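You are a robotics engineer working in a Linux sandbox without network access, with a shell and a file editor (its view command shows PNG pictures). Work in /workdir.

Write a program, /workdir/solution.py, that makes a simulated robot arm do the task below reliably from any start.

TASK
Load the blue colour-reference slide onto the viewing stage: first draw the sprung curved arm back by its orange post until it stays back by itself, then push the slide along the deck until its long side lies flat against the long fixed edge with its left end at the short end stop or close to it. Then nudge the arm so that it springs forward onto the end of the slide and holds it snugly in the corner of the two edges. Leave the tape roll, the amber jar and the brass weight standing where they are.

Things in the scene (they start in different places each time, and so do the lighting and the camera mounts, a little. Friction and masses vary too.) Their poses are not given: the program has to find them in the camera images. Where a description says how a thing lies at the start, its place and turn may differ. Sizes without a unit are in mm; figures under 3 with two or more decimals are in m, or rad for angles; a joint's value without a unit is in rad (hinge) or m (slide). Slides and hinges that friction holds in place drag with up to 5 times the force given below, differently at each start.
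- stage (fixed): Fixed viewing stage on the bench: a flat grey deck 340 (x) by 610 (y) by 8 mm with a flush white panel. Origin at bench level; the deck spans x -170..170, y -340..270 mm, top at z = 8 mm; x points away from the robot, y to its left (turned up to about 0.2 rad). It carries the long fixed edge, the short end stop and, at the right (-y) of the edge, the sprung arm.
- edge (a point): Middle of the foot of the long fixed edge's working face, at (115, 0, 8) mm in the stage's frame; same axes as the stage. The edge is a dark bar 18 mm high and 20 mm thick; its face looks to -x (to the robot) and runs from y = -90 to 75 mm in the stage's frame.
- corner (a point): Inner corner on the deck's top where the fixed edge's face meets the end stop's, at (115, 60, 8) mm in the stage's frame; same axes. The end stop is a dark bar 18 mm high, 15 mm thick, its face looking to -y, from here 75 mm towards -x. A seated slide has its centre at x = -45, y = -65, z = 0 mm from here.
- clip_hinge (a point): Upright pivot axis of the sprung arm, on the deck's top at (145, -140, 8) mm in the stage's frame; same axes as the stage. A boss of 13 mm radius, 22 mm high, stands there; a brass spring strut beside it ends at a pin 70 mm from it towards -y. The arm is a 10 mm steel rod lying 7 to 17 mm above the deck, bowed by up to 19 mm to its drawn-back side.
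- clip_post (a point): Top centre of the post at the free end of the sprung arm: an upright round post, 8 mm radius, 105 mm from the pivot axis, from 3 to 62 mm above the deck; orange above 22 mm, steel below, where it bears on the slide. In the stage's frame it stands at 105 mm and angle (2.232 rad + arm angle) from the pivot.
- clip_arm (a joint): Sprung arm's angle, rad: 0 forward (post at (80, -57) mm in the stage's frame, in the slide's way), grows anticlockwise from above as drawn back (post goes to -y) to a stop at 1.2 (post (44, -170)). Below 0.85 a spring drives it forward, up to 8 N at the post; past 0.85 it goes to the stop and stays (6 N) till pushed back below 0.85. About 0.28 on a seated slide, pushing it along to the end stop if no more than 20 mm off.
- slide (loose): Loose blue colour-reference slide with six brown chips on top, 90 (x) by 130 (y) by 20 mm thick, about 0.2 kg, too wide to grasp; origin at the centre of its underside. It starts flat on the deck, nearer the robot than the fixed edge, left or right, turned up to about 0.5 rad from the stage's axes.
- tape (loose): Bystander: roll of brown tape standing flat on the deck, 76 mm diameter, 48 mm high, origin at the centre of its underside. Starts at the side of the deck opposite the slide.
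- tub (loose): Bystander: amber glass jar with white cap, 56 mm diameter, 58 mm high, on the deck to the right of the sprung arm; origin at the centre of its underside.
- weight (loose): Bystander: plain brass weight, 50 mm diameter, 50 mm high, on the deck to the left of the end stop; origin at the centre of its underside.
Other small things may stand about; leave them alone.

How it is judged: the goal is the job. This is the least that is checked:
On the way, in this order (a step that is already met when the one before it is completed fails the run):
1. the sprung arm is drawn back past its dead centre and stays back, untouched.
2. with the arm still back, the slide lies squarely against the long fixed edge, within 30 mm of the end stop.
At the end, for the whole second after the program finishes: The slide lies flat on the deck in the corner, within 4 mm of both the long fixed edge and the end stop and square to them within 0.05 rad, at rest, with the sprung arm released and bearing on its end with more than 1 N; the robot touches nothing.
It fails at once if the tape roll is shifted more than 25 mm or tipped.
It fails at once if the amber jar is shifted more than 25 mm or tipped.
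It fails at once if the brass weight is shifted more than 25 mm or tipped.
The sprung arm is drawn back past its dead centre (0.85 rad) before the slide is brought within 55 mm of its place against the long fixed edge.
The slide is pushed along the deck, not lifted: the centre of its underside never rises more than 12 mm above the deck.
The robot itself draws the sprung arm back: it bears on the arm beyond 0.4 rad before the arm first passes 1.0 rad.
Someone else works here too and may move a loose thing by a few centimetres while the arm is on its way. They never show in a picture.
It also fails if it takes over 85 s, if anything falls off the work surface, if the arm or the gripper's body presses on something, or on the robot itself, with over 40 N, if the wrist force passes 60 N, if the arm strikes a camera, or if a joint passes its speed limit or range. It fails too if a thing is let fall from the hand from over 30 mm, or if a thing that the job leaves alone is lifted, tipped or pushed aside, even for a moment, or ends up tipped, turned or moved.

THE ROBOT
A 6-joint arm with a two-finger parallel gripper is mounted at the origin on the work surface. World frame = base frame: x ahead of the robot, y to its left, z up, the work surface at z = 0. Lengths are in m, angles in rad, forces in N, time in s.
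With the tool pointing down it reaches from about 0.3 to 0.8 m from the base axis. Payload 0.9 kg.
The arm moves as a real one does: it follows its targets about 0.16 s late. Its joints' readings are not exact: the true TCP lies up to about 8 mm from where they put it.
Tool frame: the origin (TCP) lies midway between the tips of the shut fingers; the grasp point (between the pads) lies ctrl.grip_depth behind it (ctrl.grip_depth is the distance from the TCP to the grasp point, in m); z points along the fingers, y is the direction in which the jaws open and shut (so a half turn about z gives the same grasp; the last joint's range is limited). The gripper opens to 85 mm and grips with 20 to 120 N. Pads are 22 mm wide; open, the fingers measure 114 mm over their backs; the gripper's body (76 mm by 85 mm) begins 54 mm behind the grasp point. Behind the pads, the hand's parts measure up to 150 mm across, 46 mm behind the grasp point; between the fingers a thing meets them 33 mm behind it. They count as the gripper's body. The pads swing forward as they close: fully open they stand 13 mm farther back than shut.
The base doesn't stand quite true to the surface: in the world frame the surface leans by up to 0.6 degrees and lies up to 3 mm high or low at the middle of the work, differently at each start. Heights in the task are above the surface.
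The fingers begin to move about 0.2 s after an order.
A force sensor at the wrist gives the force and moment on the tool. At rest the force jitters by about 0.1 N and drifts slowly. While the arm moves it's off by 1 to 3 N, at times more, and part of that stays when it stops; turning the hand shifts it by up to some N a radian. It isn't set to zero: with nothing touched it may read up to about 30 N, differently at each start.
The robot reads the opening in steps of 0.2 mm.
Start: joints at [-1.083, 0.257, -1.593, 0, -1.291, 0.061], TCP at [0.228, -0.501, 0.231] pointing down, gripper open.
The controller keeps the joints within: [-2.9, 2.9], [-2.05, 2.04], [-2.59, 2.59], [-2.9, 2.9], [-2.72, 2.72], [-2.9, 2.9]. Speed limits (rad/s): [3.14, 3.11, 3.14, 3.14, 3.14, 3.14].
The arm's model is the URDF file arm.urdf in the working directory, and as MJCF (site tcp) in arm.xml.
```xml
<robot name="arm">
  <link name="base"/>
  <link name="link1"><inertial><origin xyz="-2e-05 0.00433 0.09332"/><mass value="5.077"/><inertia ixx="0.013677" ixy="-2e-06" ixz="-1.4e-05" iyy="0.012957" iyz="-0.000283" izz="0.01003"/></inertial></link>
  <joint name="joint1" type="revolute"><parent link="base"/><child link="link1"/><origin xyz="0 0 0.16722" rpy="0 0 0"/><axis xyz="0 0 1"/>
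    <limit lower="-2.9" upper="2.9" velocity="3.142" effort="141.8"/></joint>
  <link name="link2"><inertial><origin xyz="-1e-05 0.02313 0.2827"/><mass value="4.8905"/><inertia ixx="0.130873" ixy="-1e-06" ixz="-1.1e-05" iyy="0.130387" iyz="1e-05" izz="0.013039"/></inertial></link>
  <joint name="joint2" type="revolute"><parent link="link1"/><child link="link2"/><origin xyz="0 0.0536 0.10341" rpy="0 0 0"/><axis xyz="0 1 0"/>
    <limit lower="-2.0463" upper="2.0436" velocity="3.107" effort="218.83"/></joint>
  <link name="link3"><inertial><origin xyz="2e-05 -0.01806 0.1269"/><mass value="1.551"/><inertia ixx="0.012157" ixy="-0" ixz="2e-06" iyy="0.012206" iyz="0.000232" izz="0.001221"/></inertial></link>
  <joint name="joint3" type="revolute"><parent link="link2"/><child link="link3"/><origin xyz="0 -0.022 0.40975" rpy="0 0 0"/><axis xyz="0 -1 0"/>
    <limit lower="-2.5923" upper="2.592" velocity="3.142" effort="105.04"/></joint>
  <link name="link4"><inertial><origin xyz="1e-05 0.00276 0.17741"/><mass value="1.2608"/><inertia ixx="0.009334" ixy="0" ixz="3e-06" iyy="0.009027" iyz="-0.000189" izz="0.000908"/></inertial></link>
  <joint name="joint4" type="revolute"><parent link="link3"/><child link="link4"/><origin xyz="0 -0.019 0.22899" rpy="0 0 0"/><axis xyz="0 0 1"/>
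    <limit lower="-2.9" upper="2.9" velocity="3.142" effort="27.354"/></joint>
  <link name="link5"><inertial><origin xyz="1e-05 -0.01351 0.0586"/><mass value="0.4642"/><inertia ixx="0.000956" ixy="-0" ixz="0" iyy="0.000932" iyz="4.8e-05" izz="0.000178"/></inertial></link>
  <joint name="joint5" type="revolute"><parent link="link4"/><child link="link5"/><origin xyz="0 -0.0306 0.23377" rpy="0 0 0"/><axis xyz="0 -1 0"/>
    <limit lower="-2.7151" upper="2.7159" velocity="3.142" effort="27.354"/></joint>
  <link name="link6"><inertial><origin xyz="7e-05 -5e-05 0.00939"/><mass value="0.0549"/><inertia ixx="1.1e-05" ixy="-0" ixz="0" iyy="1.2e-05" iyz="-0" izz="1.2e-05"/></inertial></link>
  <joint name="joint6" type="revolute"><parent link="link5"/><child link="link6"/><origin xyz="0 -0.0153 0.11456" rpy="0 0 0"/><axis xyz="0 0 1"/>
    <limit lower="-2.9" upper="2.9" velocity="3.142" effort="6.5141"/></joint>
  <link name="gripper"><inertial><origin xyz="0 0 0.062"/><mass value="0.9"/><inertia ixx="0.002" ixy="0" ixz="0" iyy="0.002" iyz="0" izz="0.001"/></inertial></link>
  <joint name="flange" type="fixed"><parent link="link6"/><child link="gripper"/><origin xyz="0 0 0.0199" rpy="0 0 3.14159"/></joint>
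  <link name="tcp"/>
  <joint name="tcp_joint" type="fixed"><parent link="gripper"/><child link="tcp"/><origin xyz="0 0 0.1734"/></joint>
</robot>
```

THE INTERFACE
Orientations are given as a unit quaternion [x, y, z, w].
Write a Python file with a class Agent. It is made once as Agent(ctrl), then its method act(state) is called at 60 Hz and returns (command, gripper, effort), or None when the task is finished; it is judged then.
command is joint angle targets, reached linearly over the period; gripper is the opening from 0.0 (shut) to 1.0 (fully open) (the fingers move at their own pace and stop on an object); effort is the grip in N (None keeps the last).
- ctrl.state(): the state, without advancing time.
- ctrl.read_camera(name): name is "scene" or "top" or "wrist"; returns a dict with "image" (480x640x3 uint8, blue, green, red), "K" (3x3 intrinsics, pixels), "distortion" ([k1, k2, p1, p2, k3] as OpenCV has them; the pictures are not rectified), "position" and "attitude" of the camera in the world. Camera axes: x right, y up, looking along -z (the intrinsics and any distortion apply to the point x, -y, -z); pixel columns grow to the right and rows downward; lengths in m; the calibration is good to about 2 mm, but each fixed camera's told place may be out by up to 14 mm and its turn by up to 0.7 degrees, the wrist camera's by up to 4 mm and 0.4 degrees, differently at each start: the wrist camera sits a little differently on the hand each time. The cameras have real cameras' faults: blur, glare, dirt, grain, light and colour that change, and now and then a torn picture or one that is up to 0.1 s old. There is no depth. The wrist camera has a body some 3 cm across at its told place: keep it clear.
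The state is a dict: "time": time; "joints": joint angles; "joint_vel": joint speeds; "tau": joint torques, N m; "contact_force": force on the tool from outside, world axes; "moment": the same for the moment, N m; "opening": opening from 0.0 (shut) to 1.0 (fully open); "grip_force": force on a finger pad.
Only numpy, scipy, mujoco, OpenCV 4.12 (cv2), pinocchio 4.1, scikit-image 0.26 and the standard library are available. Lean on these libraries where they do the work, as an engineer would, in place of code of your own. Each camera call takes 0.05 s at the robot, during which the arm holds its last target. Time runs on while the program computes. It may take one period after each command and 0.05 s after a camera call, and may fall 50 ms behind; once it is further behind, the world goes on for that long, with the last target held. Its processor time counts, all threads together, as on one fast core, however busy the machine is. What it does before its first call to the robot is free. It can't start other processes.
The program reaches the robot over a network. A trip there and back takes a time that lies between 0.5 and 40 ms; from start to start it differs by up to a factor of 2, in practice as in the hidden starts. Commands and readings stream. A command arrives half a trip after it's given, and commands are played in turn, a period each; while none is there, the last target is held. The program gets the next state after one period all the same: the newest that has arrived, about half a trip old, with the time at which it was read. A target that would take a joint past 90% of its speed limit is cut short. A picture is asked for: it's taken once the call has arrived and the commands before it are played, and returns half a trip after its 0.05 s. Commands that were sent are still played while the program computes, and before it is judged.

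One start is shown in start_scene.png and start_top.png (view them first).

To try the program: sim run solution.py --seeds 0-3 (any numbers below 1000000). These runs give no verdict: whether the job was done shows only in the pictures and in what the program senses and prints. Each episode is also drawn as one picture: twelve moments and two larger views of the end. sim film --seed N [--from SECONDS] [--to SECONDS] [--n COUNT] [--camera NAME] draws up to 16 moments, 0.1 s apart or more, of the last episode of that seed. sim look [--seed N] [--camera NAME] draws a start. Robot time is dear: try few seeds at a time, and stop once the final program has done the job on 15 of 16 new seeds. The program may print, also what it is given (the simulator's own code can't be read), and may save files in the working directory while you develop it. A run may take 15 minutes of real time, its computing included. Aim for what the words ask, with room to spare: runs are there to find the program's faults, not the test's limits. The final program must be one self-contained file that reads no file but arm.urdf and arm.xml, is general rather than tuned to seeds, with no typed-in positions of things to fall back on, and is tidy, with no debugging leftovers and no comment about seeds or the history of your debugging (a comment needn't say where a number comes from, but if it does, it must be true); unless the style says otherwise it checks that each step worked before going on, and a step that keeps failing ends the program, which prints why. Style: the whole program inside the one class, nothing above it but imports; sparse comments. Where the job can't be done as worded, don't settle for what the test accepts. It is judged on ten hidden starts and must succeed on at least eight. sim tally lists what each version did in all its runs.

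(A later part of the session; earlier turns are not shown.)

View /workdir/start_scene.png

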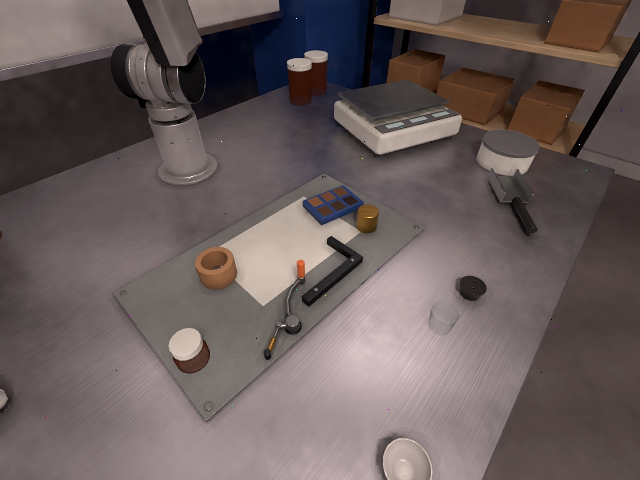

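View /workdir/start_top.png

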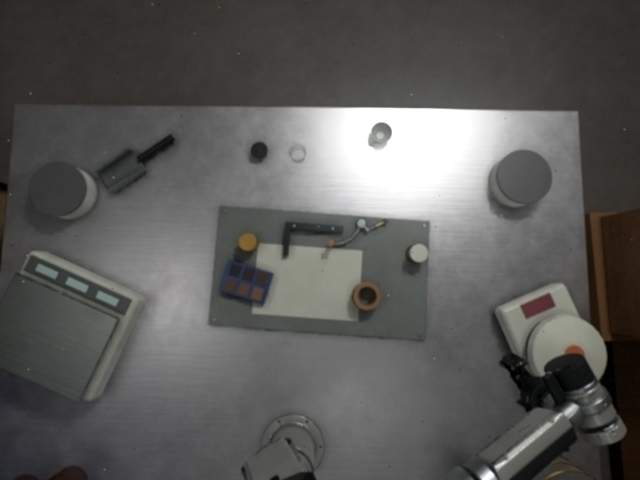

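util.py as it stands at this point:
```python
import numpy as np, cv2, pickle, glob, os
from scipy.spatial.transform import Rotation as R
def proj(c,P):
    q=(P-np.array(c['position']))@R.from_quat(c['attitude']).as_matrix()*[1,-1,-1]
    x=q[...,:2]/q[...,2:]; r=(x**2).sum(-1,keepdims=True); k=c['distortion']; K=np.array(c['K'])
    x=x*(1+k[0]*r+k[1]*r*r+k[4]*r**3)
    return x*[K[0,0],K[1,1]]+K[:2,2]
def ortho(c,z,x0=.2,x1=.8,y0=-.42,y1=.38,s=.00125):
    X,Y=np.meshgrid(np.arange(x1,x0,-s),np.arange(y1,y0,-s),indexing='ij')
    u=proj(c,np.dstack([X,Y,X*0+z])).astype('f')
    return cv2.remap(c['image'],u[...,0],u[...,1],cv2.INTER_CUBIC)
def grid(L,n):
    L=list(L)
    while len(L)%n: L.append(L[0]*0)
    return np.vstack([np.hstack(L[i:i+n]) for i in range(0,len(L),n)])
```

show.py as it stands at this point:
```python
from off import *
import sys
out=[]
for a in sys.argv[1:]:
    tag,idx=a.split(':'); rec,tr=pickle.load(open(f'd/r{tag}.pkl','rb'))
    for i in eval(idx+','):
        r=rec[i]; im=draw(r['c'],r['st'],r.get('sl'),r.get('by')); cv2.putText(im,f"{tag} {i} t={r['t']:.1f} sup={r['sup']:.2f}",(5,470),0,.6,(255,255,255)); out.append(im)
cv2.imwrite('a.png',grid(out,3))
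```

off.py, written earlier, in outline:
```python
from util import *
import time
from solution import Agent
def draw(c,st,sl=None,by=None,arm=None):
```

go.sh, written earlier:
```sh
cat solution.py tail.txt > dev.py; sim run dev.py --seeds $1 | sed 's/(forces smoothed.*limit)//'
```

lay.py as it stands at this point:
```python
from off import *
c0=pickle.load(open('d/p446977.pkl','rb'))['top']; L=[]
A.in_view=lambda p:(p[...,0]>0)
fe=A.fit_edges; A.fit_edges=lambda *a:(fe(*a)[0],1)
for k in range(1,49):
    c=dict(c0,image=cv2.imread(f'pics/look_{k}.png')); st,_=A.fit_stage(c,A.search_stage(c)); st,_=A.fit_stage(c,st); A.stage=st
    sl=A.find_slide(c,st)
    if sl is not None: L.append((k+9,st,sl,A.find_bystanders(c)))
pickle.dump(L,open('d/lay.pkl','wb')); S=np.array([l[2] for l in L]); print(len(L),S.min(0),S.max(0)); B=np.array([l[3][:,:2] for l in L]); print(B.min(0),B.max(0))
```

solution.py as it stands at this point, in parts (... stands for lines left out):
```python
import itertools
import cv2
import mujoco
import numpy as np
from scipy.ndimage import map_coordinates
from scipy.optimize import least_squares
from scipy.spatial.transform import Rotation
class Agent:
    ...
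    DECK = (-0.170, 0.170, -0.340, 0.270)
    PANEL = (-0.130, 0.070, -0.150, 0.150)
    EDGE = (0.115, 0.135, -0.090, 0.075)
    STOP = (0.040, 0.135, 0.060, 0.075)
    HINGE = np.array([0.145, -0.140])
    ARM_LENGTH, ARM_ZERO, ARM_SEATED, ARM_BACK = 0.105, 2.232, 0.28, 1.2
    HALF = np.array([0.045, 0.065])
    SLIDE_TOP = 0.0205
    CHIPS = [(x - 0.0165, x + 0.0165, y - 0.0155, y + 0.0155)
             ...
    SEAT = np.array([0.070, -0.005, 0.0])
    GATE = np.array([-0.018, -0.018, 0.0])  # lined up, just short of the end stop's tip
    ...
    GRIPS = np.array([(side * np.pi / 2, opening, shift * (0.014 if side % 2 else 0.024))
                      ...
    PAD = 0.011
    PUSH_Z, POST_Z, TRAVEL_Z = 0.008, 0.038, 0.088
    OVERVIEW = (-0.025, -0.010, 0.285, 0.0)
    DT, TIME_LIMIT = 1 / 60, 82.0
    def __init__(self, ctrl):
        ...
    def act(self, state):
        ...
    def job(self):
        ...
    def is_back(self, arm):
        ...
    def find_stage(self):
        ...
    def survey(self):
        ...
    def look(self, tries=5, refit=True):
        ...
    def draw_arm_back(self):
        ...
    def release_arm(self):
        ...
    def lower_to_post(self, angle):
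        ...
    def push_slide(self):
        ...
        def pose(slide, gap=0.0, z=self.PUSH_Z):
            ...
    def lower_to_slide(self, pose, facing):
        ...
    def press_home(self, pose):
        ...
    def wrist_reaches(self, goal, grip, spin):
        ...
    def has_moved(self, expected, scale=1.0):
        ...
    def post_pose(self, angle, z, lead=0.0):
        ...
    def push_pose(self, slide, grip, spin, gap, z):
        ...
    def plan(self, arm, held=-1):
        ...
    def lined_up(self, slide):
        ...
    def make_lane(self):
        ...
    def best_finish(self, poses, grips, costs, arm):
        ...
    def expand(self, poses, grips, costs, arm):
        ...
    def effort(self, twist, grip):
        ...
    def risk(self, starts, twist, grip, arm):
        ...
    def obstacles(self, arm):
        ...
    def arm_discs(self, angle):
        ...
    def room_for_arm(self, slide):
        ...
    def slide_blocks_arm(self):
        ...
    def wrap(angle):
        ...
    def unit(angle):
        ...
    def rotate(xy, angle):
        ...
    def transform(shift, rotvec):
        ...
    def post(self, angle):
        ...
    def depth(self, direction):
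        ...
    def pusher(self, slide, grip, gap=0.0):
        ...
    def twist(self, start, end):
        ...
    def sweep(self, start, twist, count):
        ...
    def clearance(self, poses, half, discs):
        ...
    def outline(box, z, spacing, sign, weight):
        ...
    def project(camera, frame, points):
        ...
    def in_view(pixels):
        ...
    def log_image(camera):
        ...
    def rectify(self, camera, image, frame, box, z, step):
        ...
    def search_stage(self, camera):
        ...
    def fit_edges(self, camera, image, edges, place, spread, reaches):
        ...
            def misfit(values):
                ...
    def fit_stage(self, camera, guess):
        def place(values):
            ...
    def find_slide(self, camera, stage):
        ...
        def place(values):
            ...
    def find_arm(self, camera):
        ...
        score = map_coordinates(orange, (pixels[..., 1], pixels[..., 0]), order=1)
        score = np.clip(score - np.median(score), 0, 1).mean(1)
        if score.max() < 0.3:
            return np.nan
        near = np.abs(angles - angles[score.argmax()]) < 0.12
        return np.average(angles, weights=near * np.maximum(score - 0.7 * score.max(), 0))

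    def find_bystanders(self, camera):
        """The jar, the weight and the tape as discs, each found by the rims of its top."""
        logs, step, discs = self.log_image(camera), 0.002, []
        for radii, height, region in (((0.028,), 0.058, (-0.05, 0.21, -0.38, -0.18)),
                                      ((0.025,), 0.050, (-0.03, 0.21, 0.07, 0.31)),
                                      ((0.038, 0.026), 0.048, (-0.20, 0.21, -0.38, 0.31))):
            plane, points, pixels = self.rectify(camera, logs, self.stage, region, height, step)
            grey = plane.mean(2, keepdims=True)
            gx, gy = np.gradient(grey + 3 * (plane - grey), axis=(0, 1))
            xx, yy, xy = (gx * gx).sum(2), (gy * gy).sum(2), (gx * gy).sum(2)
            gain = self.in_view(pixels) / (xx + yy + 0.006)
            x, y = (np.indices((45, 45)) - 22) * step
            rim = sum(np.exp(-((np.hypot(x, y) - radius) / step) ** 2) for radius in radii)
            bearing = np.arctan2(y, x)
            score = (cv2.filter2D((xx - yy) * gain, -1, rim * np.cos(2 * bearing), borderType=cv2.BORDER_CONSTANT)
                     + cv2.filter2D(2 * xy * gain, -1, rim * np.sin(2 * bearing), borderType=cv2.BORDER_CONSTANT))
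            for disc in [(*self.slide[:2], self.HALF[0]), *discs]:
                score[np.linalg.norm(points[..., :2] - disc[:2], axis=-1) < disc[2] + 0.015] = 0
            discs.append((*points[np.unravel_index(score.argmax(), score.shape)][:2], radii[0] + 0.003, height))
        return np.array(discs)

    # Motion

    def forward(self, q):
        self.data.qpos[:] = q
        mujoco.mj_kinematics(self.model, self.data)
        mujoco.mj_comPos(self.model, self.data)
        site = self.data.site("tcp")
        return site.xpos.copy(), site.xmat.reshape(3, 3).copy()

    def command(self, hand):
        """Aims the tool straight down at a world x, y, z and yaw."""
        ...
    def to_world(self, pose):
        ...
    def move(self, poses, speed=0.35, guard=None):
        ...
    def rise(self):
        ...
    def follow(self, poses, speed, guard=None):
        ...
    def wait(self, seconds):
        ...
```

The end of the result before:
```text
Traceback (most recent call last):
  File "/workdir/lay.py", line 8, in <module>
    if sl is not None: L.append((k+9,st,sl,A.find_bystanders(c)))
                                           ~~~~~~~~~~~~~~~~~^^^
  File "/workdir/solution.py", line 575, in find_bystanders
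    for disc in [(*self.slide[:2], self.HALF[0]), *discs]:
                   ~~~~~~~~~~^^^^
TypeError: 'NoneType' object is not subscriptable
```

```bash
cd /workdir; sed -i 's/    sl=A.find_slide(c,st)/    A.slide=sl=A.find_slide(c,st)/' lay.py
export OMP_NUM_THREADS=1; python lay.py && { for i in 0 1 2 3; do timeout 200 python pl2.py $i > pl$i.txt & done; wait; cat pl?.txt; }
```

```text
48 [-0.11064969 -0.24633346 -0.78205026] [-0.00700649  0.18094269  0.83551953]
[[ 0.036 -0.302]
 [ 0.062  0.138]
 [-0.084 -0.168]] [[ 0.088 -0.274]
 [ 0.124  0.226]
 [-0.054  0.152]]
14 2 0.014 [-41.  98. -99.] [[72.0, -286.0], [74.0, 198.0], [-72.0, -154.0]] 0.59 [(2, [-50.0, -18.0, 0.0]), (0, [-18.0, -18.0, 0.0]), (0, [70.0, -5.0, 0.0])]
20 2 0.008 [ -69. -205.  657.] [[54.0, -294.0], [116.0, 138.0], [-72.0, 118.0]] 0.49 [(13, [-110.0, -4.0, -200.0]), (0, [-18.0, -18.0, 0.0]), (0, [70.0, -5.0, 0.0])]
21 3 0.047 [ -70. -219. -782.] [[88.0, -296.0], [78.0, 154.0], [-64.0, 152.0]] 0.46 [(3, [-117.0, -174.0, -782.0]), (1, [-18.0, -18.0, 0.0]), (0, [70.0, -5.0, 0.0])]
23 3 0.019 [  -7. -154.  -77.] [[46.0, -294.0], [98.0, 200.0], [-64.0, 148.0]] 0.54 [(3, [-47.0, -151.0, -77.0]), (1, [-38.0, -18.0, 0.0]), (0, [-18.0, -18.0, 0.0]), (0, [70.0, -5.0, 0.0])]
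24 3 0.03 [  -9. -246. -541.] [[86.0, -298.0], [64.0, 170.0], [-68.0, 140.0]] 0.54 [(2, [-53.0, -294.0, -444.0]), (1, [-50.0, -18.0, 0.0]), (0, [-18.0, -18.0, 0.0]), (0, [70.0, -5.0, 0.0])]
55 3 0.022 [ -16. -187.  425.] [[46.0, -294.0], [100.0, 182.0], [-70.0, 146.0]] 0.5 [(3, [-77.0, -211.0, 327.0]), (13, [-98.0, -18.0, 0.0]), (0, [-18.0, -18.0, 0.0]), (0, [70.0, -5.0, 0.0])]
Counter({2: 43, 3: 4, 1: 1}) 0.3928067684173584 [0.008 0.014 0.017 0.019 0.022]
Counter({2: 41, 3: 5, 1: 2}) 0.3736386299133301 [0.01  0.014 0.015 0.017 0.023]
26 4 0.013 [  -9.  113. -460.] [[86.0, -290.0], [96.0, 212.0], [-70.0, -164.0]] 0.53 [(1, [-0.0, 131.0, -430.0]), (11, [-63.0, 135.0, -229.0]), (2, [-86.0, -18.0, 0.0]), (0, [-18.0, -18.0, 0.0]), (0, [70.0, -5.0, 0.0])]
Counter({2: 41, 3: 4, 1: 2, 4: 1}) 1.316312551498413 [0.008 0.013 0.015 0.018 0.023]
Counter({2: 40, 3: 5, 1: 3}) 0.472684383392334 [0.011 0.016 0.017 0.019 0.023]
```

```bash
cd /workdir; rm d/r*.pkl; sh go.sh 20,21,24,28,39,55
```

```text
seed 20: ran (47.2 s, 0.23 s of it while the program computed)
  peaks : {'wrist_N': 10.72, 'joint_speed': 0.52}
  printed:
    3.8 s: slide (-142.5, -198.7) mm and 0.719 rad from its seat, arm at -0.01 rad
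         plan 1 [-127. -126. 1004.]
      next: draw arm back
         v 0.06 F 11.0 False left 0.0
    12.3 s: slide (-142.2, -199.1) mm and 0.717 rad from its seat, arm at 1.20 rad
      next: push slide
         plan 1 [-126. -127. 1002.]
         look n=2 True [ -71.7 -204.3  715.7] sup 0.88 [-1.1  5.2 -2.2]
    22.8 s: slide (-197.0, -119.6) mm and 0.986 rad from its seat, arm at 1.19 rad
      next: push slide
         plan 0 [-18. -18.   0.]
         look n=2 True [-126.  -125.7 1001.3] sup 0.65 [-1.3  5.  -3.4]
         look n=2 True [-125.4 -124.6 1001.9] sup -1.00 [-1.3  5.  -3.4]
         v 0.06 F 2.9 False left 0.0
         look n=2 True [-17.8 -21.3   1. ] sup -1.00 [-1.3  5.  -3.4]
         plan 0 [70. -5.  0.]
         v 0.01 F 10.8 True left 7.5
    37.7 s: slide (0.6, -3.5) mm and 0.003 rad from its seat, arm at 1.21 rad
      next: release arm
         v 0.045 F 6.7 False left 0.0
    45.8 s: slide (0.5, 0.4) mm and -0.005 rad from its seat, arm at 0.27 rad
    Done: the sprung arm holds the slide in the corner
    tag 458071
seed 21: ran (56.23 s, 0.45 s of it while the program computed)
  peaks : {'wrist_N': 10.51, 'joint_speed': 0.57}
  printed:
    3.7 s: slide (-141.8, -220.1) mm and -0.815 rad from its seat, arm at -0.01 rad
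         plan 3 [-116. -178. -815.]
      next: draw arm back
         v 0.06 F 9.8 False left 0.0
    12.2 s: slide (-141.5, -220.3) mm and -0.814 rad from its seat, arm at 1.20 rad
      next: push slide
         plan 3 [-116. -178. -814.]
         look n=2 True [ -73.  -225.  -813.5] sup 0.94 [-2.   8.5 -2. ]
         look n=2 True [ -71.8 -225.4 -813.7] sup -1.00 [-2.   8.5 -2. ]
         look n=2 True [-115.9 -176.3 -812.7] sup -1.00 [-2.   8.5 -2. ]
         plan 1 [-18. -18.   0.]
    23.6 s: slide (-185.9, -171.6) mm and -0.807 rad from its seat, arm at 1.20 rad
      next: push slide
         plan 1 [-18. -18.   0.]
         look n=2 True [-115.4 -177.3 -816.3] sup 0.61 [-1.7  8.8 -2.8]
         look n=2 True [-114.9 -175.9 -817. ] sup -1.00 [-1.7  8.8 -2.8]
         look n=2 True [-17.7 -17.2   0.9] sup -1.00 [-1.7  8.8 -2.8]
         plan 0 [70. -5.  0.]
    36.2 s: slide (-89.4, -10.0) mm and 0.006 rad from its seat, arm at 1.20 rad
      next: push slide
         plan 0 [70. -5.  0.]
         look n=2 True [-18.3 -15.3  -0.5] sup 0.85 [0.4 3.7 0.1]
         look n=2 True [-18.2 -13.8   0.9] sup -1.00 [0.4 3.7 0.1]
         v 0.01 F 10.7 True left 11.1
    46.7 s: slide (0.6, -3.3) mm and 0.003 rad from its seat, arm at 1.21 rad
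      next: release arm
         v 0.045 F 7.4 False left 0.0
    54.8 s: slide (-0.8, 0.1) mm and 0.000 rad from its seat, arm at 0.28 rad
    Done: the sprung arm holds the slide in the corner
    tag 475344
seed 24: ran (58.07 s, 0.79 s of it while the program computed)
  peaks : {'wrist_N': 12.14, 'joint_speed': 0.51}
  printed:
    3.6 s: slide (-76.5, -239.6) mm and -0.532 rad from its seat, arm at 0.01 rad
         plan None False
      next: push slide
         plan 2 [ -48. -295. -337.]
         look n=2 True [  -7.2 -245.3 -538.6] sup 0.91 [-2.5 -5.5 -1.1]
         look n=2 True [  -7.5 -245.3 -536.6] sup -1.00 [-2.5 -5.5 -1.1]
    14.5 s: slide (-115.6, -293.2) mm and -0.329 rad from its seat, arm at 0.01 rad
         plan 1 [-50. -18.   0.]
      next: draw arm back
         v 0.06 F 9.8 False left 0.0
    22.9 s: slide (-116.1, -292.9) mm and -0.334 rad from its seat, arm at 1.19 rad
      next: push slide
         plan 1 [-50. -18.   0.]
         look n=2 True [ -48.  -296.4 -333.7] sup 0.76 [-5.7  0.  -3. ]
         look n=2 True [ -47.  -295.2 -335.8] sup -1.00 [-5.7  0.  -3. ]
         look n=2 True [-47.2 -15.3   0.9] sup -1.00 [-5.7  0.  -3. ]
         plan 0 [-18. -18.   0.]
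    37.0 s: slide (-117.8, -13.1) mm and -0.003 rad from its seat, arm at 1.19 rad
      next: push slide
         plan 0 [-18. -18.   0.]
         look n=2 True [-47.  -18.4  -5.9] sup 0.87 [0.  2.9 0.3]
         look n=2 True [-46.7 -17.5  -4.8] sup -1.00 [0.  2.9 0.3]
         v 0.06 F 3.0 False left 0.0
         look n=2 True [-14.7 -18.7   1.6] sup -1.00 [0.  2.9 0.3]
         plan 0 [70. -5.  0.]
         v 0.01 F 10.9 True left 12.8
    48.5 s: slide (-0.0, -2.1) mm and -0.005 rad from its seat, arm at 1.19 rad
      next: release arm
         v 0.045 F 9.0 False left 0.0
    56.7 s: slide (-0.2, -0.3) mm and -0.007 rad from its seat, arm at 0.29 rad
    Done: the sprung arm holds the slide in the corner
    tag 443492
seed 28: ran (45.84 s, 0.34 s of it while the program computed)
  peaks : {'wrist_N': 10.75, 'joint_speed': 0.45}
  printed:
    3.8 s: slide (-113.1, -57.2) mm and 0.798 rad from its seat, arm at -0.00 rad
         plan 3 [-71. -91. 798.]
      next: draw arm back
         v 0.06 F 11.4 False left 0.0
    12.3 s: slide (-113.2, -57.2) mm and 0.798 rad from its seat, arm at 1.21 rad
      next: push slide
         plan 3 [-71. -91. 798.]
         look n=2 True [-42.7 -62.2 796.9] sup 0.89 [-4.2  0.1 -0.2]
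         look n=2 True [-43.2 -61.9 796.8] sup -1.00 [-4.2  0.1 -0.2]
         look n=2 True [-71.3 -92.7 804.1] sup -1.00 [-4.2  0.1 -0.2]
         plan 0 [ 22. -18.   0.]
    23.2 s: slide (-142.0, -88.2) mm and 0.798 rad from its seat, arm at 1.21 rad
      next: push slide
         plan 0 [ 22. -18.   0.]
         look n=2 True [-72.1 -93.7 797.3] sup 0.83 [-3.5  6.7 -0.7]
         look n=2 True [-72.1 -92.7 797.1] sup -1.00 [-3.5  6.7 -0.7]
         v 0.06 F 2.5 False left 0.0
         look n=2 True [ 23.7 -19.5  -2.7] sup -1.00 [-3.5  6.7 -0.7]
         plan 0 [70. -5.  0.]
         v 0.01 F 11.1 True left 9.4
    36.3 s: slide (0.2, -2.5) mm and -0.003 rad from its seat, arm at 1.21 rad
      next: release arm
         v 0.045 F 7.4 False left 0.0
    44.4 s: slide (0.3, 0.6) mm and 0.006 rad from its seat, arm at 0.28 rad
    Done: the sprung arm holds the slide in the corner
    tag 453591
seed 39: ran (46.82 s, 0.35 s of it while the program computed)
  peaks : {'wrist_N': 10.98, 'joint_speed': 0.4}
  printed:
    4.0 s: slide (-99.4, 169.2) mm and -0.608 rad from its seat, arm at -0.00 rad
         plan 10 [-86. -18.   0.]
      next: draw arm back
         v 0.06 F 10.3 False left 0.0
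    12.5 s: slide (-100.1, 168.5) mm and -0.606 rad from its seat, arm at 1.19 rad
      next: push slide
         plan 10 [-86. -18.   0.]
         look n=2 True [ -30.4  163.8 -608. ] sup 0.76 [3.8 3.3 0.2]
    25.0 s: slide (-151.8, -13.7) mm and 0.007 rad from its seat, arm at 1.20 rad
      next: push slide
         plan 0 [-18. -18.   0.]
         look n=2 True [-80.9 -19.   -7.1] sup 0.89 [ 0.3  3.3 -0.3]
         look n=2 True [-80.7 -18.3  -7.9] sup -1.00 [ 0.3  3.3 -0.3]
         look n=2 True [-16.7 -19.5  -2.8] sup -1.00 [ 0.3  3.3 -0.3]
         plan 0 [70. -5.  0.]
         v 0.01 F 10.3 True left 11.4
    37.3 s: slide (0.1, -4.2) mm and -0.004 rad from its seat, arm at 1.20 rad
      next: release arm
         v 0.045 F 7.4 False left 0.0
    45.4 s: slide (0.0, 0.4) mm and 0.008 rad from its seat, arm at 0.29 rad
    Done: the sprung arm holds the slide in the corner
    tag 439388
seed 55: ran (59.42 s, 0.51 s of it while the program computed)
  peaks : {'wrist_N': 10.39, 'joint_speed': 0.62}
  printed:
    3.7 s: slide (-82.8, -181.9) mm and 0.392 rad from its seat, arm at -0.01 rad
         plan None False
      next: push slide
         plan 3 [-103. -217.  250.]
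         look n=2 True [ -14.  -188.2  388.6] sup 0.81 [-4.4  2.8 -1.1]
         look n=2 True [ -13.7 -187.5  394. ] sup -1.00 [-4.4  2.8 -1.1]
         v 0.06 F 4.5 False left 0.0
    15.7 s: slide (-174.2, -215.3) mm and 0.245 rad from its seat, arm at -0.01 rad
         plan 1 [-110.  -18.    0.]
      next: draw arm back
         v 0.06 F 11.2 False left 0.0
    24.3 s: slide (-174.2, -215.1) mm and 0.243 rad from its seat, arm at 1.20 rad
      next: push slide
         plan 1 [-110.  -18.    0.]
         look n=2 True [-102.2 -220.5  253.2] sup 0.78 [-5.2  7.2 -0.6]
         look n=2 True [-102.3 -218.5  254.9] sup -1.00 [-5.2  7.2 -0.6]
         v 0.06 F 3.3 False left 0.0
         look n=2 True [-109.4  -15.8    3. ] sup -1.00 [-5.2  7.2 -0.6]
         plan 0 [-18. -18.   0.]
    37.1 s: slide (-182.4, -10.7) mm and -0.009 rad from its seat, arm at 1.20 rad
      next: push slide
         plan 0 [-18. -18.   0.]
         look n=2 True [-112.6  -15.7   -1.9] sup 0.66 [ 1.1  3.4 -0.5]
         look n=2 True [-112.3  -14.1   -0.2] sup -1.00 [ 1.1  3.4 -0.5]
         v 0.06 F 2.6 False left 0.0
         look n=2 True [-15.7 -18.6   0.9] sup -1.00 [ 1.1  3.4 -0.5]
         plan 0 [70. -5.  0.]
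         v 0.01 F 9.7 True left 11.6
    49.9 s: slide (0.9, -2.8) mm and -0.007 rad from its seat, arm at 1.20 rad
      next: release arm
         v 0.045 F 7.9 False left 0.0
    58.0 s: slide (1.3, 0.1) mm and -0.008 rad from its seat, arm at 0.28 rad
    Done: the sprung arm holds the slide in the corner
    tag 448081
seed 20 drawn, picture: /workdir/pics/film_22_20.png
seed 21 drawn, picture: /workdir/pics/film_22_21.png
seed 24 drawn, picture: /workdir/pics/film_22_24.png
seed 28 drawn, picture: /workdir/pics/film_22_28.png
seed 39 drawn, picture: /workdir/pics/film_22_39.png
seed 55 drawn, picture: /workdir/pics/film_22_55.png
6 run
```

```bash
cd /workdir; cat > by.py <<'E'
from util import *
for f in sorted(glob.glob('d/r*.pkl')):
    rec,tr=pickle.load(open(f,'rb')); B=np.array([r['by'][:,:2] for r in rec if 'by' in r])*1e3
    print(f,B[0].round().tolist(),'spread',np.abs(B-B[0]).max((0,2)).round(1))
E
python by.py; python show.py 458071:2,7,-1 443492:2,6,-1 439388:2,7,-1 448081:2,6,-1
```

View /workdir/a.png

```bash
cd /workdir; sim film --seed 39 --from 40.8 --to 43.8 --n 12 --camera wrist; sed -n 1,215p solution.py
```

```text
d/r439388.pkl [[54.0, -270.0], [100.0, 226.0], [-56.0, -150.0]] spread [20.  2.  2.]
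d/r443492.pkl [[84.0, -298.0], [62.0, 170.0], [-68.0, 140.0]] spread [0. 0. 2.]
d/r448081.pkl [[48.0, -290.0], [100.0, 184.0], [-70.0, 146.0]] spread [2. 2. 2.]
d/r453591.pkl [[86.0, -304.0], [72.0, 186.0], [-82.0, 132.0]] spread [4. 0. 2.]
d/r458071.pkl [[56.0, -298.0], [116.0, 140.0], [-72.0, 122.0]] spread [4. 2. 0.]
d/r475344.pkl [[90.0, -294.0], [76.0, 156.0], [-64.0, 154.0]] spread [0. 0. 2.]
```

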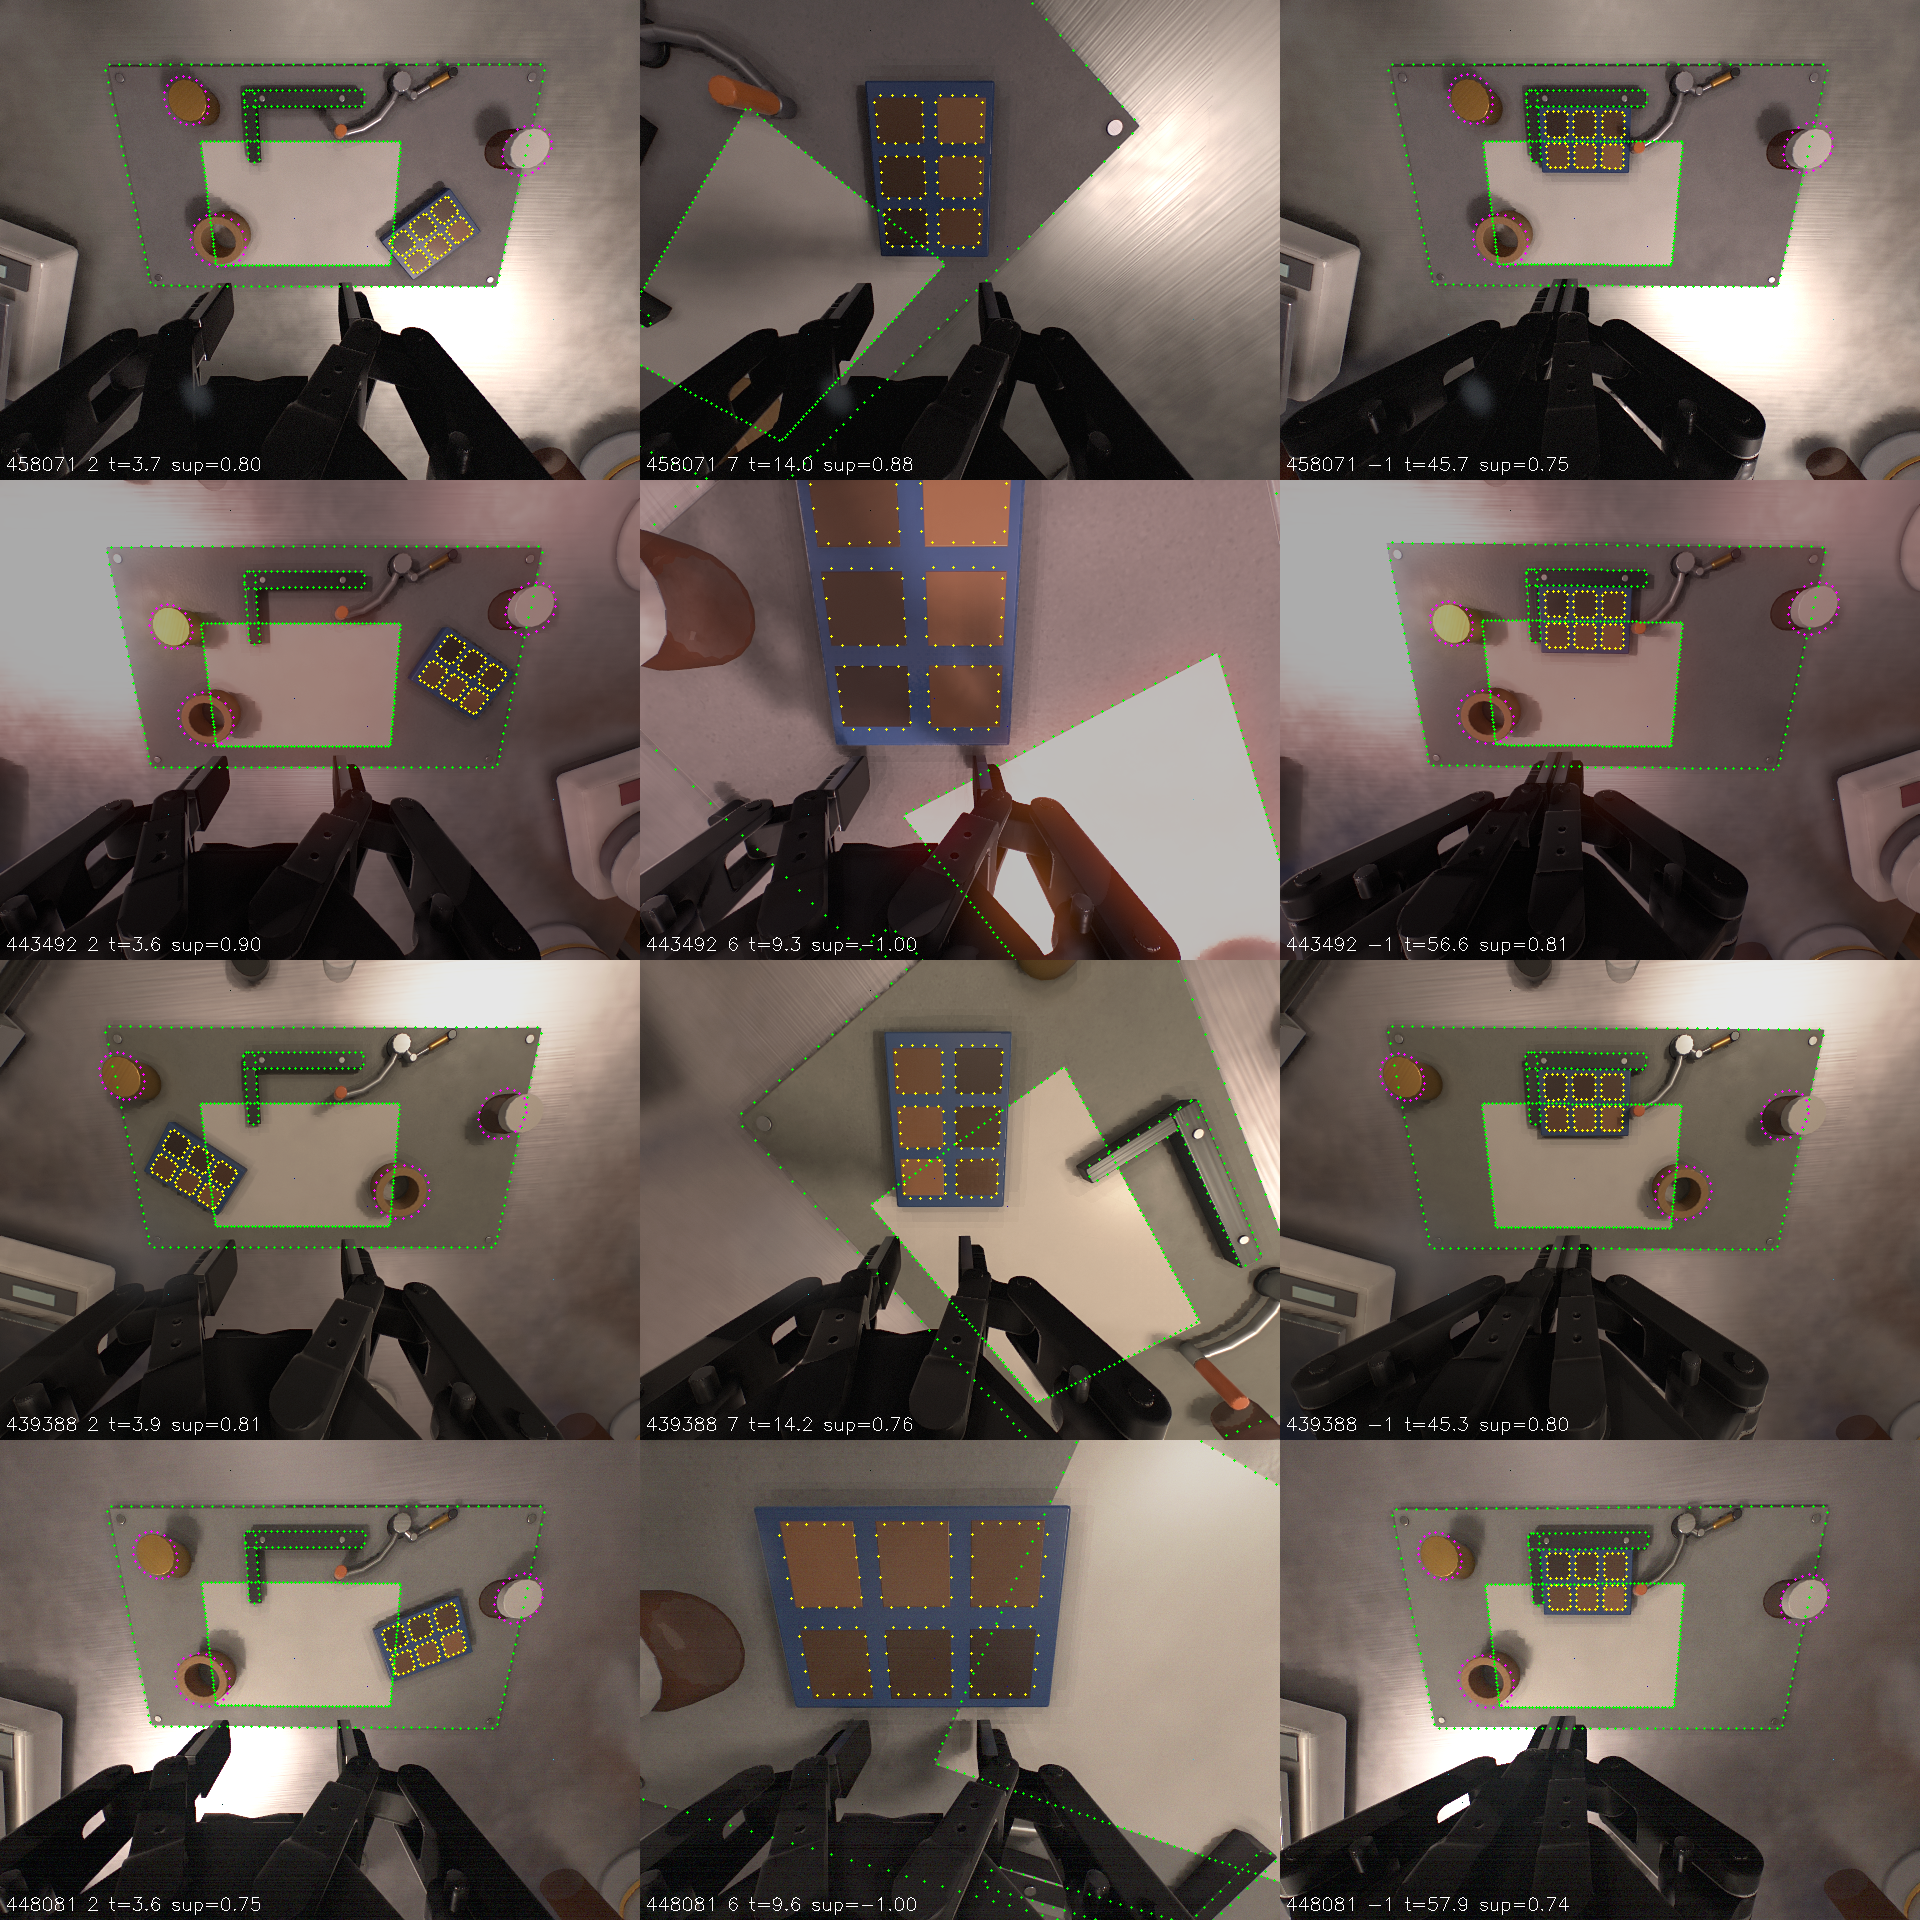

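```text
picture: /workdir/pics/part_0_39.png
import itertools

import cv2
import mujoco
import numpy as np
from scipy.ndimage import map_coordinates
from scipy.optimize import least_squares
from scipy.spatial.transform import Rotation


class Agent:
    """Loads the slide. Poses are in the stage's frame, with z measured from the deck's top."""

    DECK = (-0.170, 0.170, -0.340, 0.270)
    PANEL = (-0.130, 0.070, -0.150, 0.150)
    EDGE = (0.115, 0.135, -0.090, 0.075)
    STOP = (0.040, 0.135, 0.060, 0.075)
    HINGE = np.array([0.145, -0.140])
    ARM_LENGTH, ARM_ZERO, ARM_SEATED, ARM_BACK = 0.105, 2.232, 0.28, 1.2
    HALF = np.array([0.045, 0.065])
    SLIDE_TOP = 0.0205
    CHIPS = [(x - 0.0165, x + 0.0165, y - 0.0155, y + 0.0155)
             for x in (-0.021, 0.021) for y in (-0.040, 0.0, 0.040)]
    SEAT = np.array([0.070, -0.005, 0.0])
    GATE = np.array([-0.018, -0.018, 0.0])  # lined up, just short of the end stop's tip

    # A grip: direction of push in the slide's frame, opening, shift along the side pushed.
    GRIPS = np.array([(side * np.pi / 2, opening, shift * (0.014 if side % 2 else 0.024))
                      for opening, shift in ((0.7, 0), (0.4, 0), (0.4, -1), (0.4, 1))
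                      for side in (0, 1, -1, 2)])
    PAD = 0.011
    PUSH_Z, POST_Z, TRAVEL_Z = 0.008, 0.038, 0.088
    OVERVIEW = (-0.025, -0.010, 0.285, 0.0)
    DT, TIME_LIMIT = 1 / 60, 82.0

    def __init__(self, ctrl):
        self.ctrl = ctrl
        self.model = mujoco.MjModel.from_xml_path("arm.xml")
        self.data = mujoco.MjData(self.model)
        cv2.setNumThreads(1)
        self.stage_edges = np.vstack([
            self.outline(self.PANEL, 0.0, 0.006, sign=-1, weight=1.0),
            self.outline(self.DECK, 0.0, 0.014, sign=0, weight=0.4),
            self.outline(self.EDGE, 0.018, 0.008, sign=0, weight=0.25),
            self.outline(self.STOP, 0.018, 0.008, sign=0, weight=0.25)])
        self.chip_edges = np.vstack([self.outline(chip, self.SLIDE_TOP, 0.007, sign=1, weight=1.0)
                                     for chip in self.CHIPS])
        self.lane, self.lane_cost = self.make_lane()
        self.state = self.q = self.hand = None
        self.stage = self.surveyed = self.slide = self.arm = self.bystanders = None
        self.opening = 1.0
        self.steps = self.job()

    def act(self, state):
        self.state = state
        try:
            if state["time"] > self.TIME_LIMIT:
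                raise RuntimeError("out of time")
            next(self.steps)
        except StopIteration:
            return None
        except RuntimeError as error:
            print(f"Stopped: {error}")
            return None
        return self.q.copy(), self.opening, 40.0

    # The job

    def job(self):
        self.q = np.array(self.state["joints"], float)
        position, axes = self.forward(self.q)
        self.hand = np.r_[position, np.arctan2(axes[1, 0], axes[0, 0])]
        yield from self.find_stage()
        tries = {self.draw_arm_back: 3, self.push_slide: 7, self.release_arm: 3}
        while True:
            yield from self.survey()
            off = np.abs(self.slide - self.SEAT)
            if np.all(off < (0.003, 0.003, 0.035)) and abs(self.arm - self.ARM_SEATED) < 0.08:
                print("Done: the sprung arm holds the slide in the corner")
                return
            if self.is_back(self.arm):
                step = self.release_arm if np.all(off < (0.003, 0.012, 0.035)) else self.push_slide
            else:
                step = self.push_slide if self.slide_blocks_arm() else self.draw_arm_back
            name = step.__name__.replace("_", " ")
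            if tries[step] == 0:
                raise RuntimeError(f"the step '{name}' keeps failing")
            tries[step] -= 1
            print(f"  next: {name}")
            yield from step()

    def is_back(self, arm):
        return arm > self.ARM_BACK - 0.15

    def find_stage(self):
        self.opening = 0.7
        for name in ("top", "scene", "top", "scene"):
            self.stage = self.search_stage(self.ctrl.read_camera(name))
            yield from self.move(self.OVERVIEW)
            yield from self.wait(0.35)
            camera = self.ctrl.read_camera("wrist")
            self.stage, support = self.fit_stage(camera, self.search_stage(camera))
            if support > 0.5:
                self.surveyed = self.stage
                return
        raise RuntimeError("the stage was not found")

    def survey(self):
        yield from self.move(self.OVERVIEW)
        camera = yield from self.look(tries=12)
        if camera is None:
            raise RuntimeError("the slide and the stage cannot be made out")
        self.surveyed = self.stage
        self.bystanders = self.find_bystanders(camera)
        angles = [self.find_arm(camera)]
        angles += [self.find_arm(self.ctrl.read_camera("wrist")) for _ in range(2)]
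        if np.all(np.isnan(angles)):
            raise RuntimeError("the orange post was not found")
        self.arm = np.nanmedian(angles)
        x, y, turn = (self.slide - self.SEAT) * (1000, 1000, 1)
        print(f"{self.state['time']:.1f} s: slide ({x:.1f}, {y:.1f}) mm and {turn:.3f} rad "
              f"from its seat, arm at {self.arm:.2f} rad")

    def look(self, tries=5, refit=True):
        """Updates the slide once two pictures agree. Low views show too little to refit the stage."""
        yield from self.wait(0.35)
        seen = []
        for _ in range(tries):
            camera = self.ctrl.read_camera("wrist")
            stage, support = self.fit_stage(camera, self.surveyed) if refit else (self.stage, 1.0)
            slide = self.find_slide(camera, stage) if support > 0.4 else None
            yield
            if slide is None:
                continue
            if any(np.all(np.abs(slide - other) < (0.0015, 0.0015, 0.02)) for other in seen):
                self.stage, self.slide = stage, slide
                return camera
            seen.append(slide)
        return None

    def draw_arm_back(self):
        self.opening = 0.5
        yield from self.lower_to_post(self.arm)
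        self.opening = 0.33
        arc = [self.post_pose(a, self.POST_Z) for a in np.linspace(self.arm, 1.1, 25)]
        yield from self.move(arc, speed=0.06, guard=25.0)
        self.opening = 0.6
        yield from self.wait(0.7)
        yield from self.rise()

    def release_arm(self):
        self.opening = 0.0
        behind = self.ARM_BACK + 0.3
        yield from self.lower_to_post(behind)
        arc = [self.post_pose(a, self.POST_Z, lead=0.15) for a in np.linspace(behind, 0.8, 25)]
        yield from self.move(arc, speed=0.045, guard=25.0)
        yield from self.wait(0.4)
        yield from self.rise()

    def lower_to_post(self, angle):
        for _ in range(3):
            yield from self.move(self.post_pose(angle, self.TRAVEL_Z))
            yield from self.wait(0.35)
            stage, support = self.fit_stage(self.ctrl.read_camera("wrist"), self.surveyed)
            if support > 0.4:
                self.stage = stage
            yield from self.move(self.post_pose(angle, 0.072), speed=0.08)
            if not (yield from self.move(self.post_pose(angle, self.POST_Z), speed=0.035, guard=7.0)):
                return
            yield from self.rise()
        raise RuntimeError("the fingers keep meeting something on their way down to the post")

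    def push_slide(self):
        """Sets the fingers down at one side of the slide and pushes for as long as that side serves."""
        grip, goal = self.plan(self.arm)
        if grip is None:
            raise RuntimeError("there is no clear way to push the slide")
        self.opening = self.GRIPS[grip, 1]
        # The camera faces the slide unless the last joint cannot turn that far.
        for spin in (0.0, -2 * np.pi, -np.pi, np.pi):
            if self.wrist_reaches(goal, grip, spin):
                break
        facing = np.cos(spin) > 0

        def pose(slide, gap=0.0, z=self.PUSH_Z):
            return self.push_pose(slide, grip, spin, gap, z)

        if (yield from self.lower_to_slide(pose, facing)):
            for _ in range(6):
                if goal is self.SEAT:
                    yield from self.press_home(pose)
                    break
                path = self.sweep(self.slide, self.twist(self.slide, goal), 20)
                blocked = yield from self.move([pose(p) for p in path], speed=0.06, guard=12.0)
                if blocked or not facing or not self.is_back(self.arm):
                    break
                if (yield from self.look(refit=False)) is None or self.has_moved(goal, 2.0):
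                    break
                following, goal = self.plan(self.arm, grip)
                if following != grip or not self.wrist_reaches(goal, grip, spin):
                    break
            yield from self.follow([self.hand - np.r_[0.008 * self.unit(self.hand[3] - spin), 0, 0]], 0.05)
        yield from self.rise()

    def lower_to_slide(self, pose, facing):
        """Returns False if the slide has been moved or the fingers land on something."""
        expected = self.slide
        yield from self.move(pose(expected, 0.012 if facing else -0.140, self.TRAVEL_Z))
        yield from self.look()
        if self.has_moved(expected):
            return False
        if not facing:
            yield from self.move(pose(self.slide, 0.012, self.TRAVEL_Z))
            yield from self.wait(0.3)
        if (yield from self.move(pose(self.slide, 0.012, 0.030), speed=0.07, guard=6.0)):
```

```bash
cd /workdir; python - <<'E'
s=open('solution.py').read()
a=s.index("    def find_bystanders"); b=s.index("    # Motion")
s=s[:a]+'''    def find_bystanders(self, camera):
        """The jar, the weight and the tape as discs, each found by the rims of its top and its foot."""
        logs, discs = self.log_image(camera), []
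        for radii, height, region in (((0.028,), 0.058, (-0.05, 0.21, -0.38, -0.18)),
                                      ((0.025,), 0.050, (-0.03, 0.21, 0.07, 0.31)),
                                      ((0.038, 0.026), 0.048, (-0.20, 0.21, -0.38, 0.31))):
            score, points = self.match_rims(camera, logs, region, height, radii)
            score += self.match_rims(camera, logs, region, 0.0, radii[:1])[0]
            for disc in [(*self.slide[:2], self.HALF[0]), *discs]:
                score[np.linalg.norm(points[..., :2] - disc[:2], axis=-1) < disc[2] + 0.015] = 0
            discs.append((*points[np.unravel_index(score.argmax(), score.shape)][:2], radii[0] + 0.003, height))
        return np.array(discs)

    def match_rims(self, camera, logs, region, z, radii):
        step = 0.002
        plane, points, pixels = self.rectify(camera, logs, self.stage, region, z, step)
        grey = plane.mean(2, keepdims=True)
        gx, gy = np.gradient(grey + 3 * (plane - grey), axis=(0, 1))
        xx, yy, xy = (gx * gx).sum(2), (gy * gy).sum(2), (gx * gy).sum(2)
        gain = self.in_view(pixels) / (xx + yy + 0.003)
        x, y = (np.indices((45, 45)) - 22) * step
        rim = sum(np.exp(-((np.hypot(x, y) - radius) / step) ** 2) for radius in radii)
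        score = sum(cv2.filter2D(part * gain, -1, rim * wave(2 * np.arctan2(y, x)), borderType=cv2.BORDER_CONSTANT)
                    for part, wave in ((xx - yy, np.cos), (2 * xy, np.sin)))
        return score, points

'''+s[b:]
open('solution.py','w').write(s)
E
python - <<'E'
from off import *
for f in sorted(glob.glob('d/r*.pkl')):
    rec,tr=pickle.load(open(f,'rb')); B=[]
    for r in rec:
        if 'by' in r: A.stage,A.slide=r['st'],r['sl']; B.append(A.find_bystanders(r['c'])[:,:2]*1e3)
    B=np.array(B); print(f,B[0].round().tolist(),np.abs(B-B[0]).max((0,2)).round(1))
E
cat solution.py tail.txt - > dev2.py <<'E'

B2=Agent
class Agent(B2):
    n=0
    def survey(s):
        yield from super().survey(); s.n+=1
        if s.n==2: s.slide=s.slide+(-.02,.022,.05); print('FAKED stale slide pose')
E
sim run dev2.py --seeds 32
```

View /workdir/pics/part_0_39.png

```text
d/r439388.pkl [[54.0, -302.0], [100.0, 228.0], [-56.0, -150.0]] [0. 2. 0.]
d/r443492.pkl [[86.0, -306.0], [62.0, 170.0], [-68.0, 140.0]] [2. 0. 2.]
d/r448081.pkl [[46.0, -336.0], [100.0, 184.0], [-70.0, 146.0]] [44.  2.  0.]
d/r453591.pkl [[82.0, -308.0], [72.0, 186.0], [-82.0, 132.0]] [2. 0. 2.]
d/r458071.pkl [[60.0, -344.0], [116.0, 140.0], [-72.0, 122.0]] [2. 0. 0.]
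d/r475344.pkl [[96.0, -340.0], [76.0, 156.0], [-66.0, 154.0]] [2. 2. 0.]
seed 32: ran (52.52 s, 0.66 s of it while the program computed)
  peaks (forces smoothed over 0.04 s; joint_speed as a share of its limit): {'wrist_N': 11.44, 'joint_speed': 0.6}
  printed:
    4.3 s: slide (-175.1, 179.9) mm and -0.135 rad from its seat, arm at 0.00 rad
         plan 2 [-110.  -18.    0.]
      next: draw arm back
         v 0.06 F 11.5 False left 0.0
    12.8 s: slide (-175.0, 180.0) mm and -0.138 rad from its seat, arm at 1.20 rad
    FAKED stale slide pose
      next: push slide
         plan 2 [-110.  -18.    0.]
         look n=2 True [-105.1  174.7 -143.3] sup 0.68 [ 1.9 -0.7  2.6]
    17.6 s: slide (-175.3, 179.7) mm and -0.131 rad from its seat, arm at 1.20 rad
      next: push slide
         plan 2 [-110.  -18.    0.]
         look n=2 True [-105.4  174.8 -141.1] sup 0.71 [ 2.  -0.3  3.5]
         look n=2 True [-106.2  174.7 -139.3] sup -1.00 [ 2.  -0.3  3.5]
         look n=2 True [-111.2  -19.3   -3.4] sup -1.00 [ 2.  -0.3  3.5]
         plan 0 [-18. -18.   0.]
    30.1 s: slide (-178.0, -14.7) mm and -0.009 rad from its seat, arm at 1.21 rad
      next: push slide
         plan 0 [-18. -18.   0.]
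         look n=2 True [-108.6  -21.1   -4.4] sup 0.65 [0.7 2.2 0.8]
         look n=2 True [-108.7  -20.3   -7.1] sup -1.00 [0.7 2.2 0.8]
         look n=2 True [-17.  -18.2  -4.1] sup -1.00 [0.7 2.2 0.8]
         plan 0 [70. -5.  0.]
         v 0.01 F 10.3 True left 11.0
    43.0 s: slide (0.7, -2.7) mm and -0.000 rad from its seat, arm at 1.20 rad
      next: release arm
         v 0.045 F 7.1 False left 0.0
    51.1 s: slide (0.4, -0.4) mm and -0.004 rad from its seat, arm at 0.28 rad
    Done: the sprung arm holds the slide in the corner
    tag 453425
seed 32 drawn, picture: /workdir/pics/film_23_32.png
1 run
```

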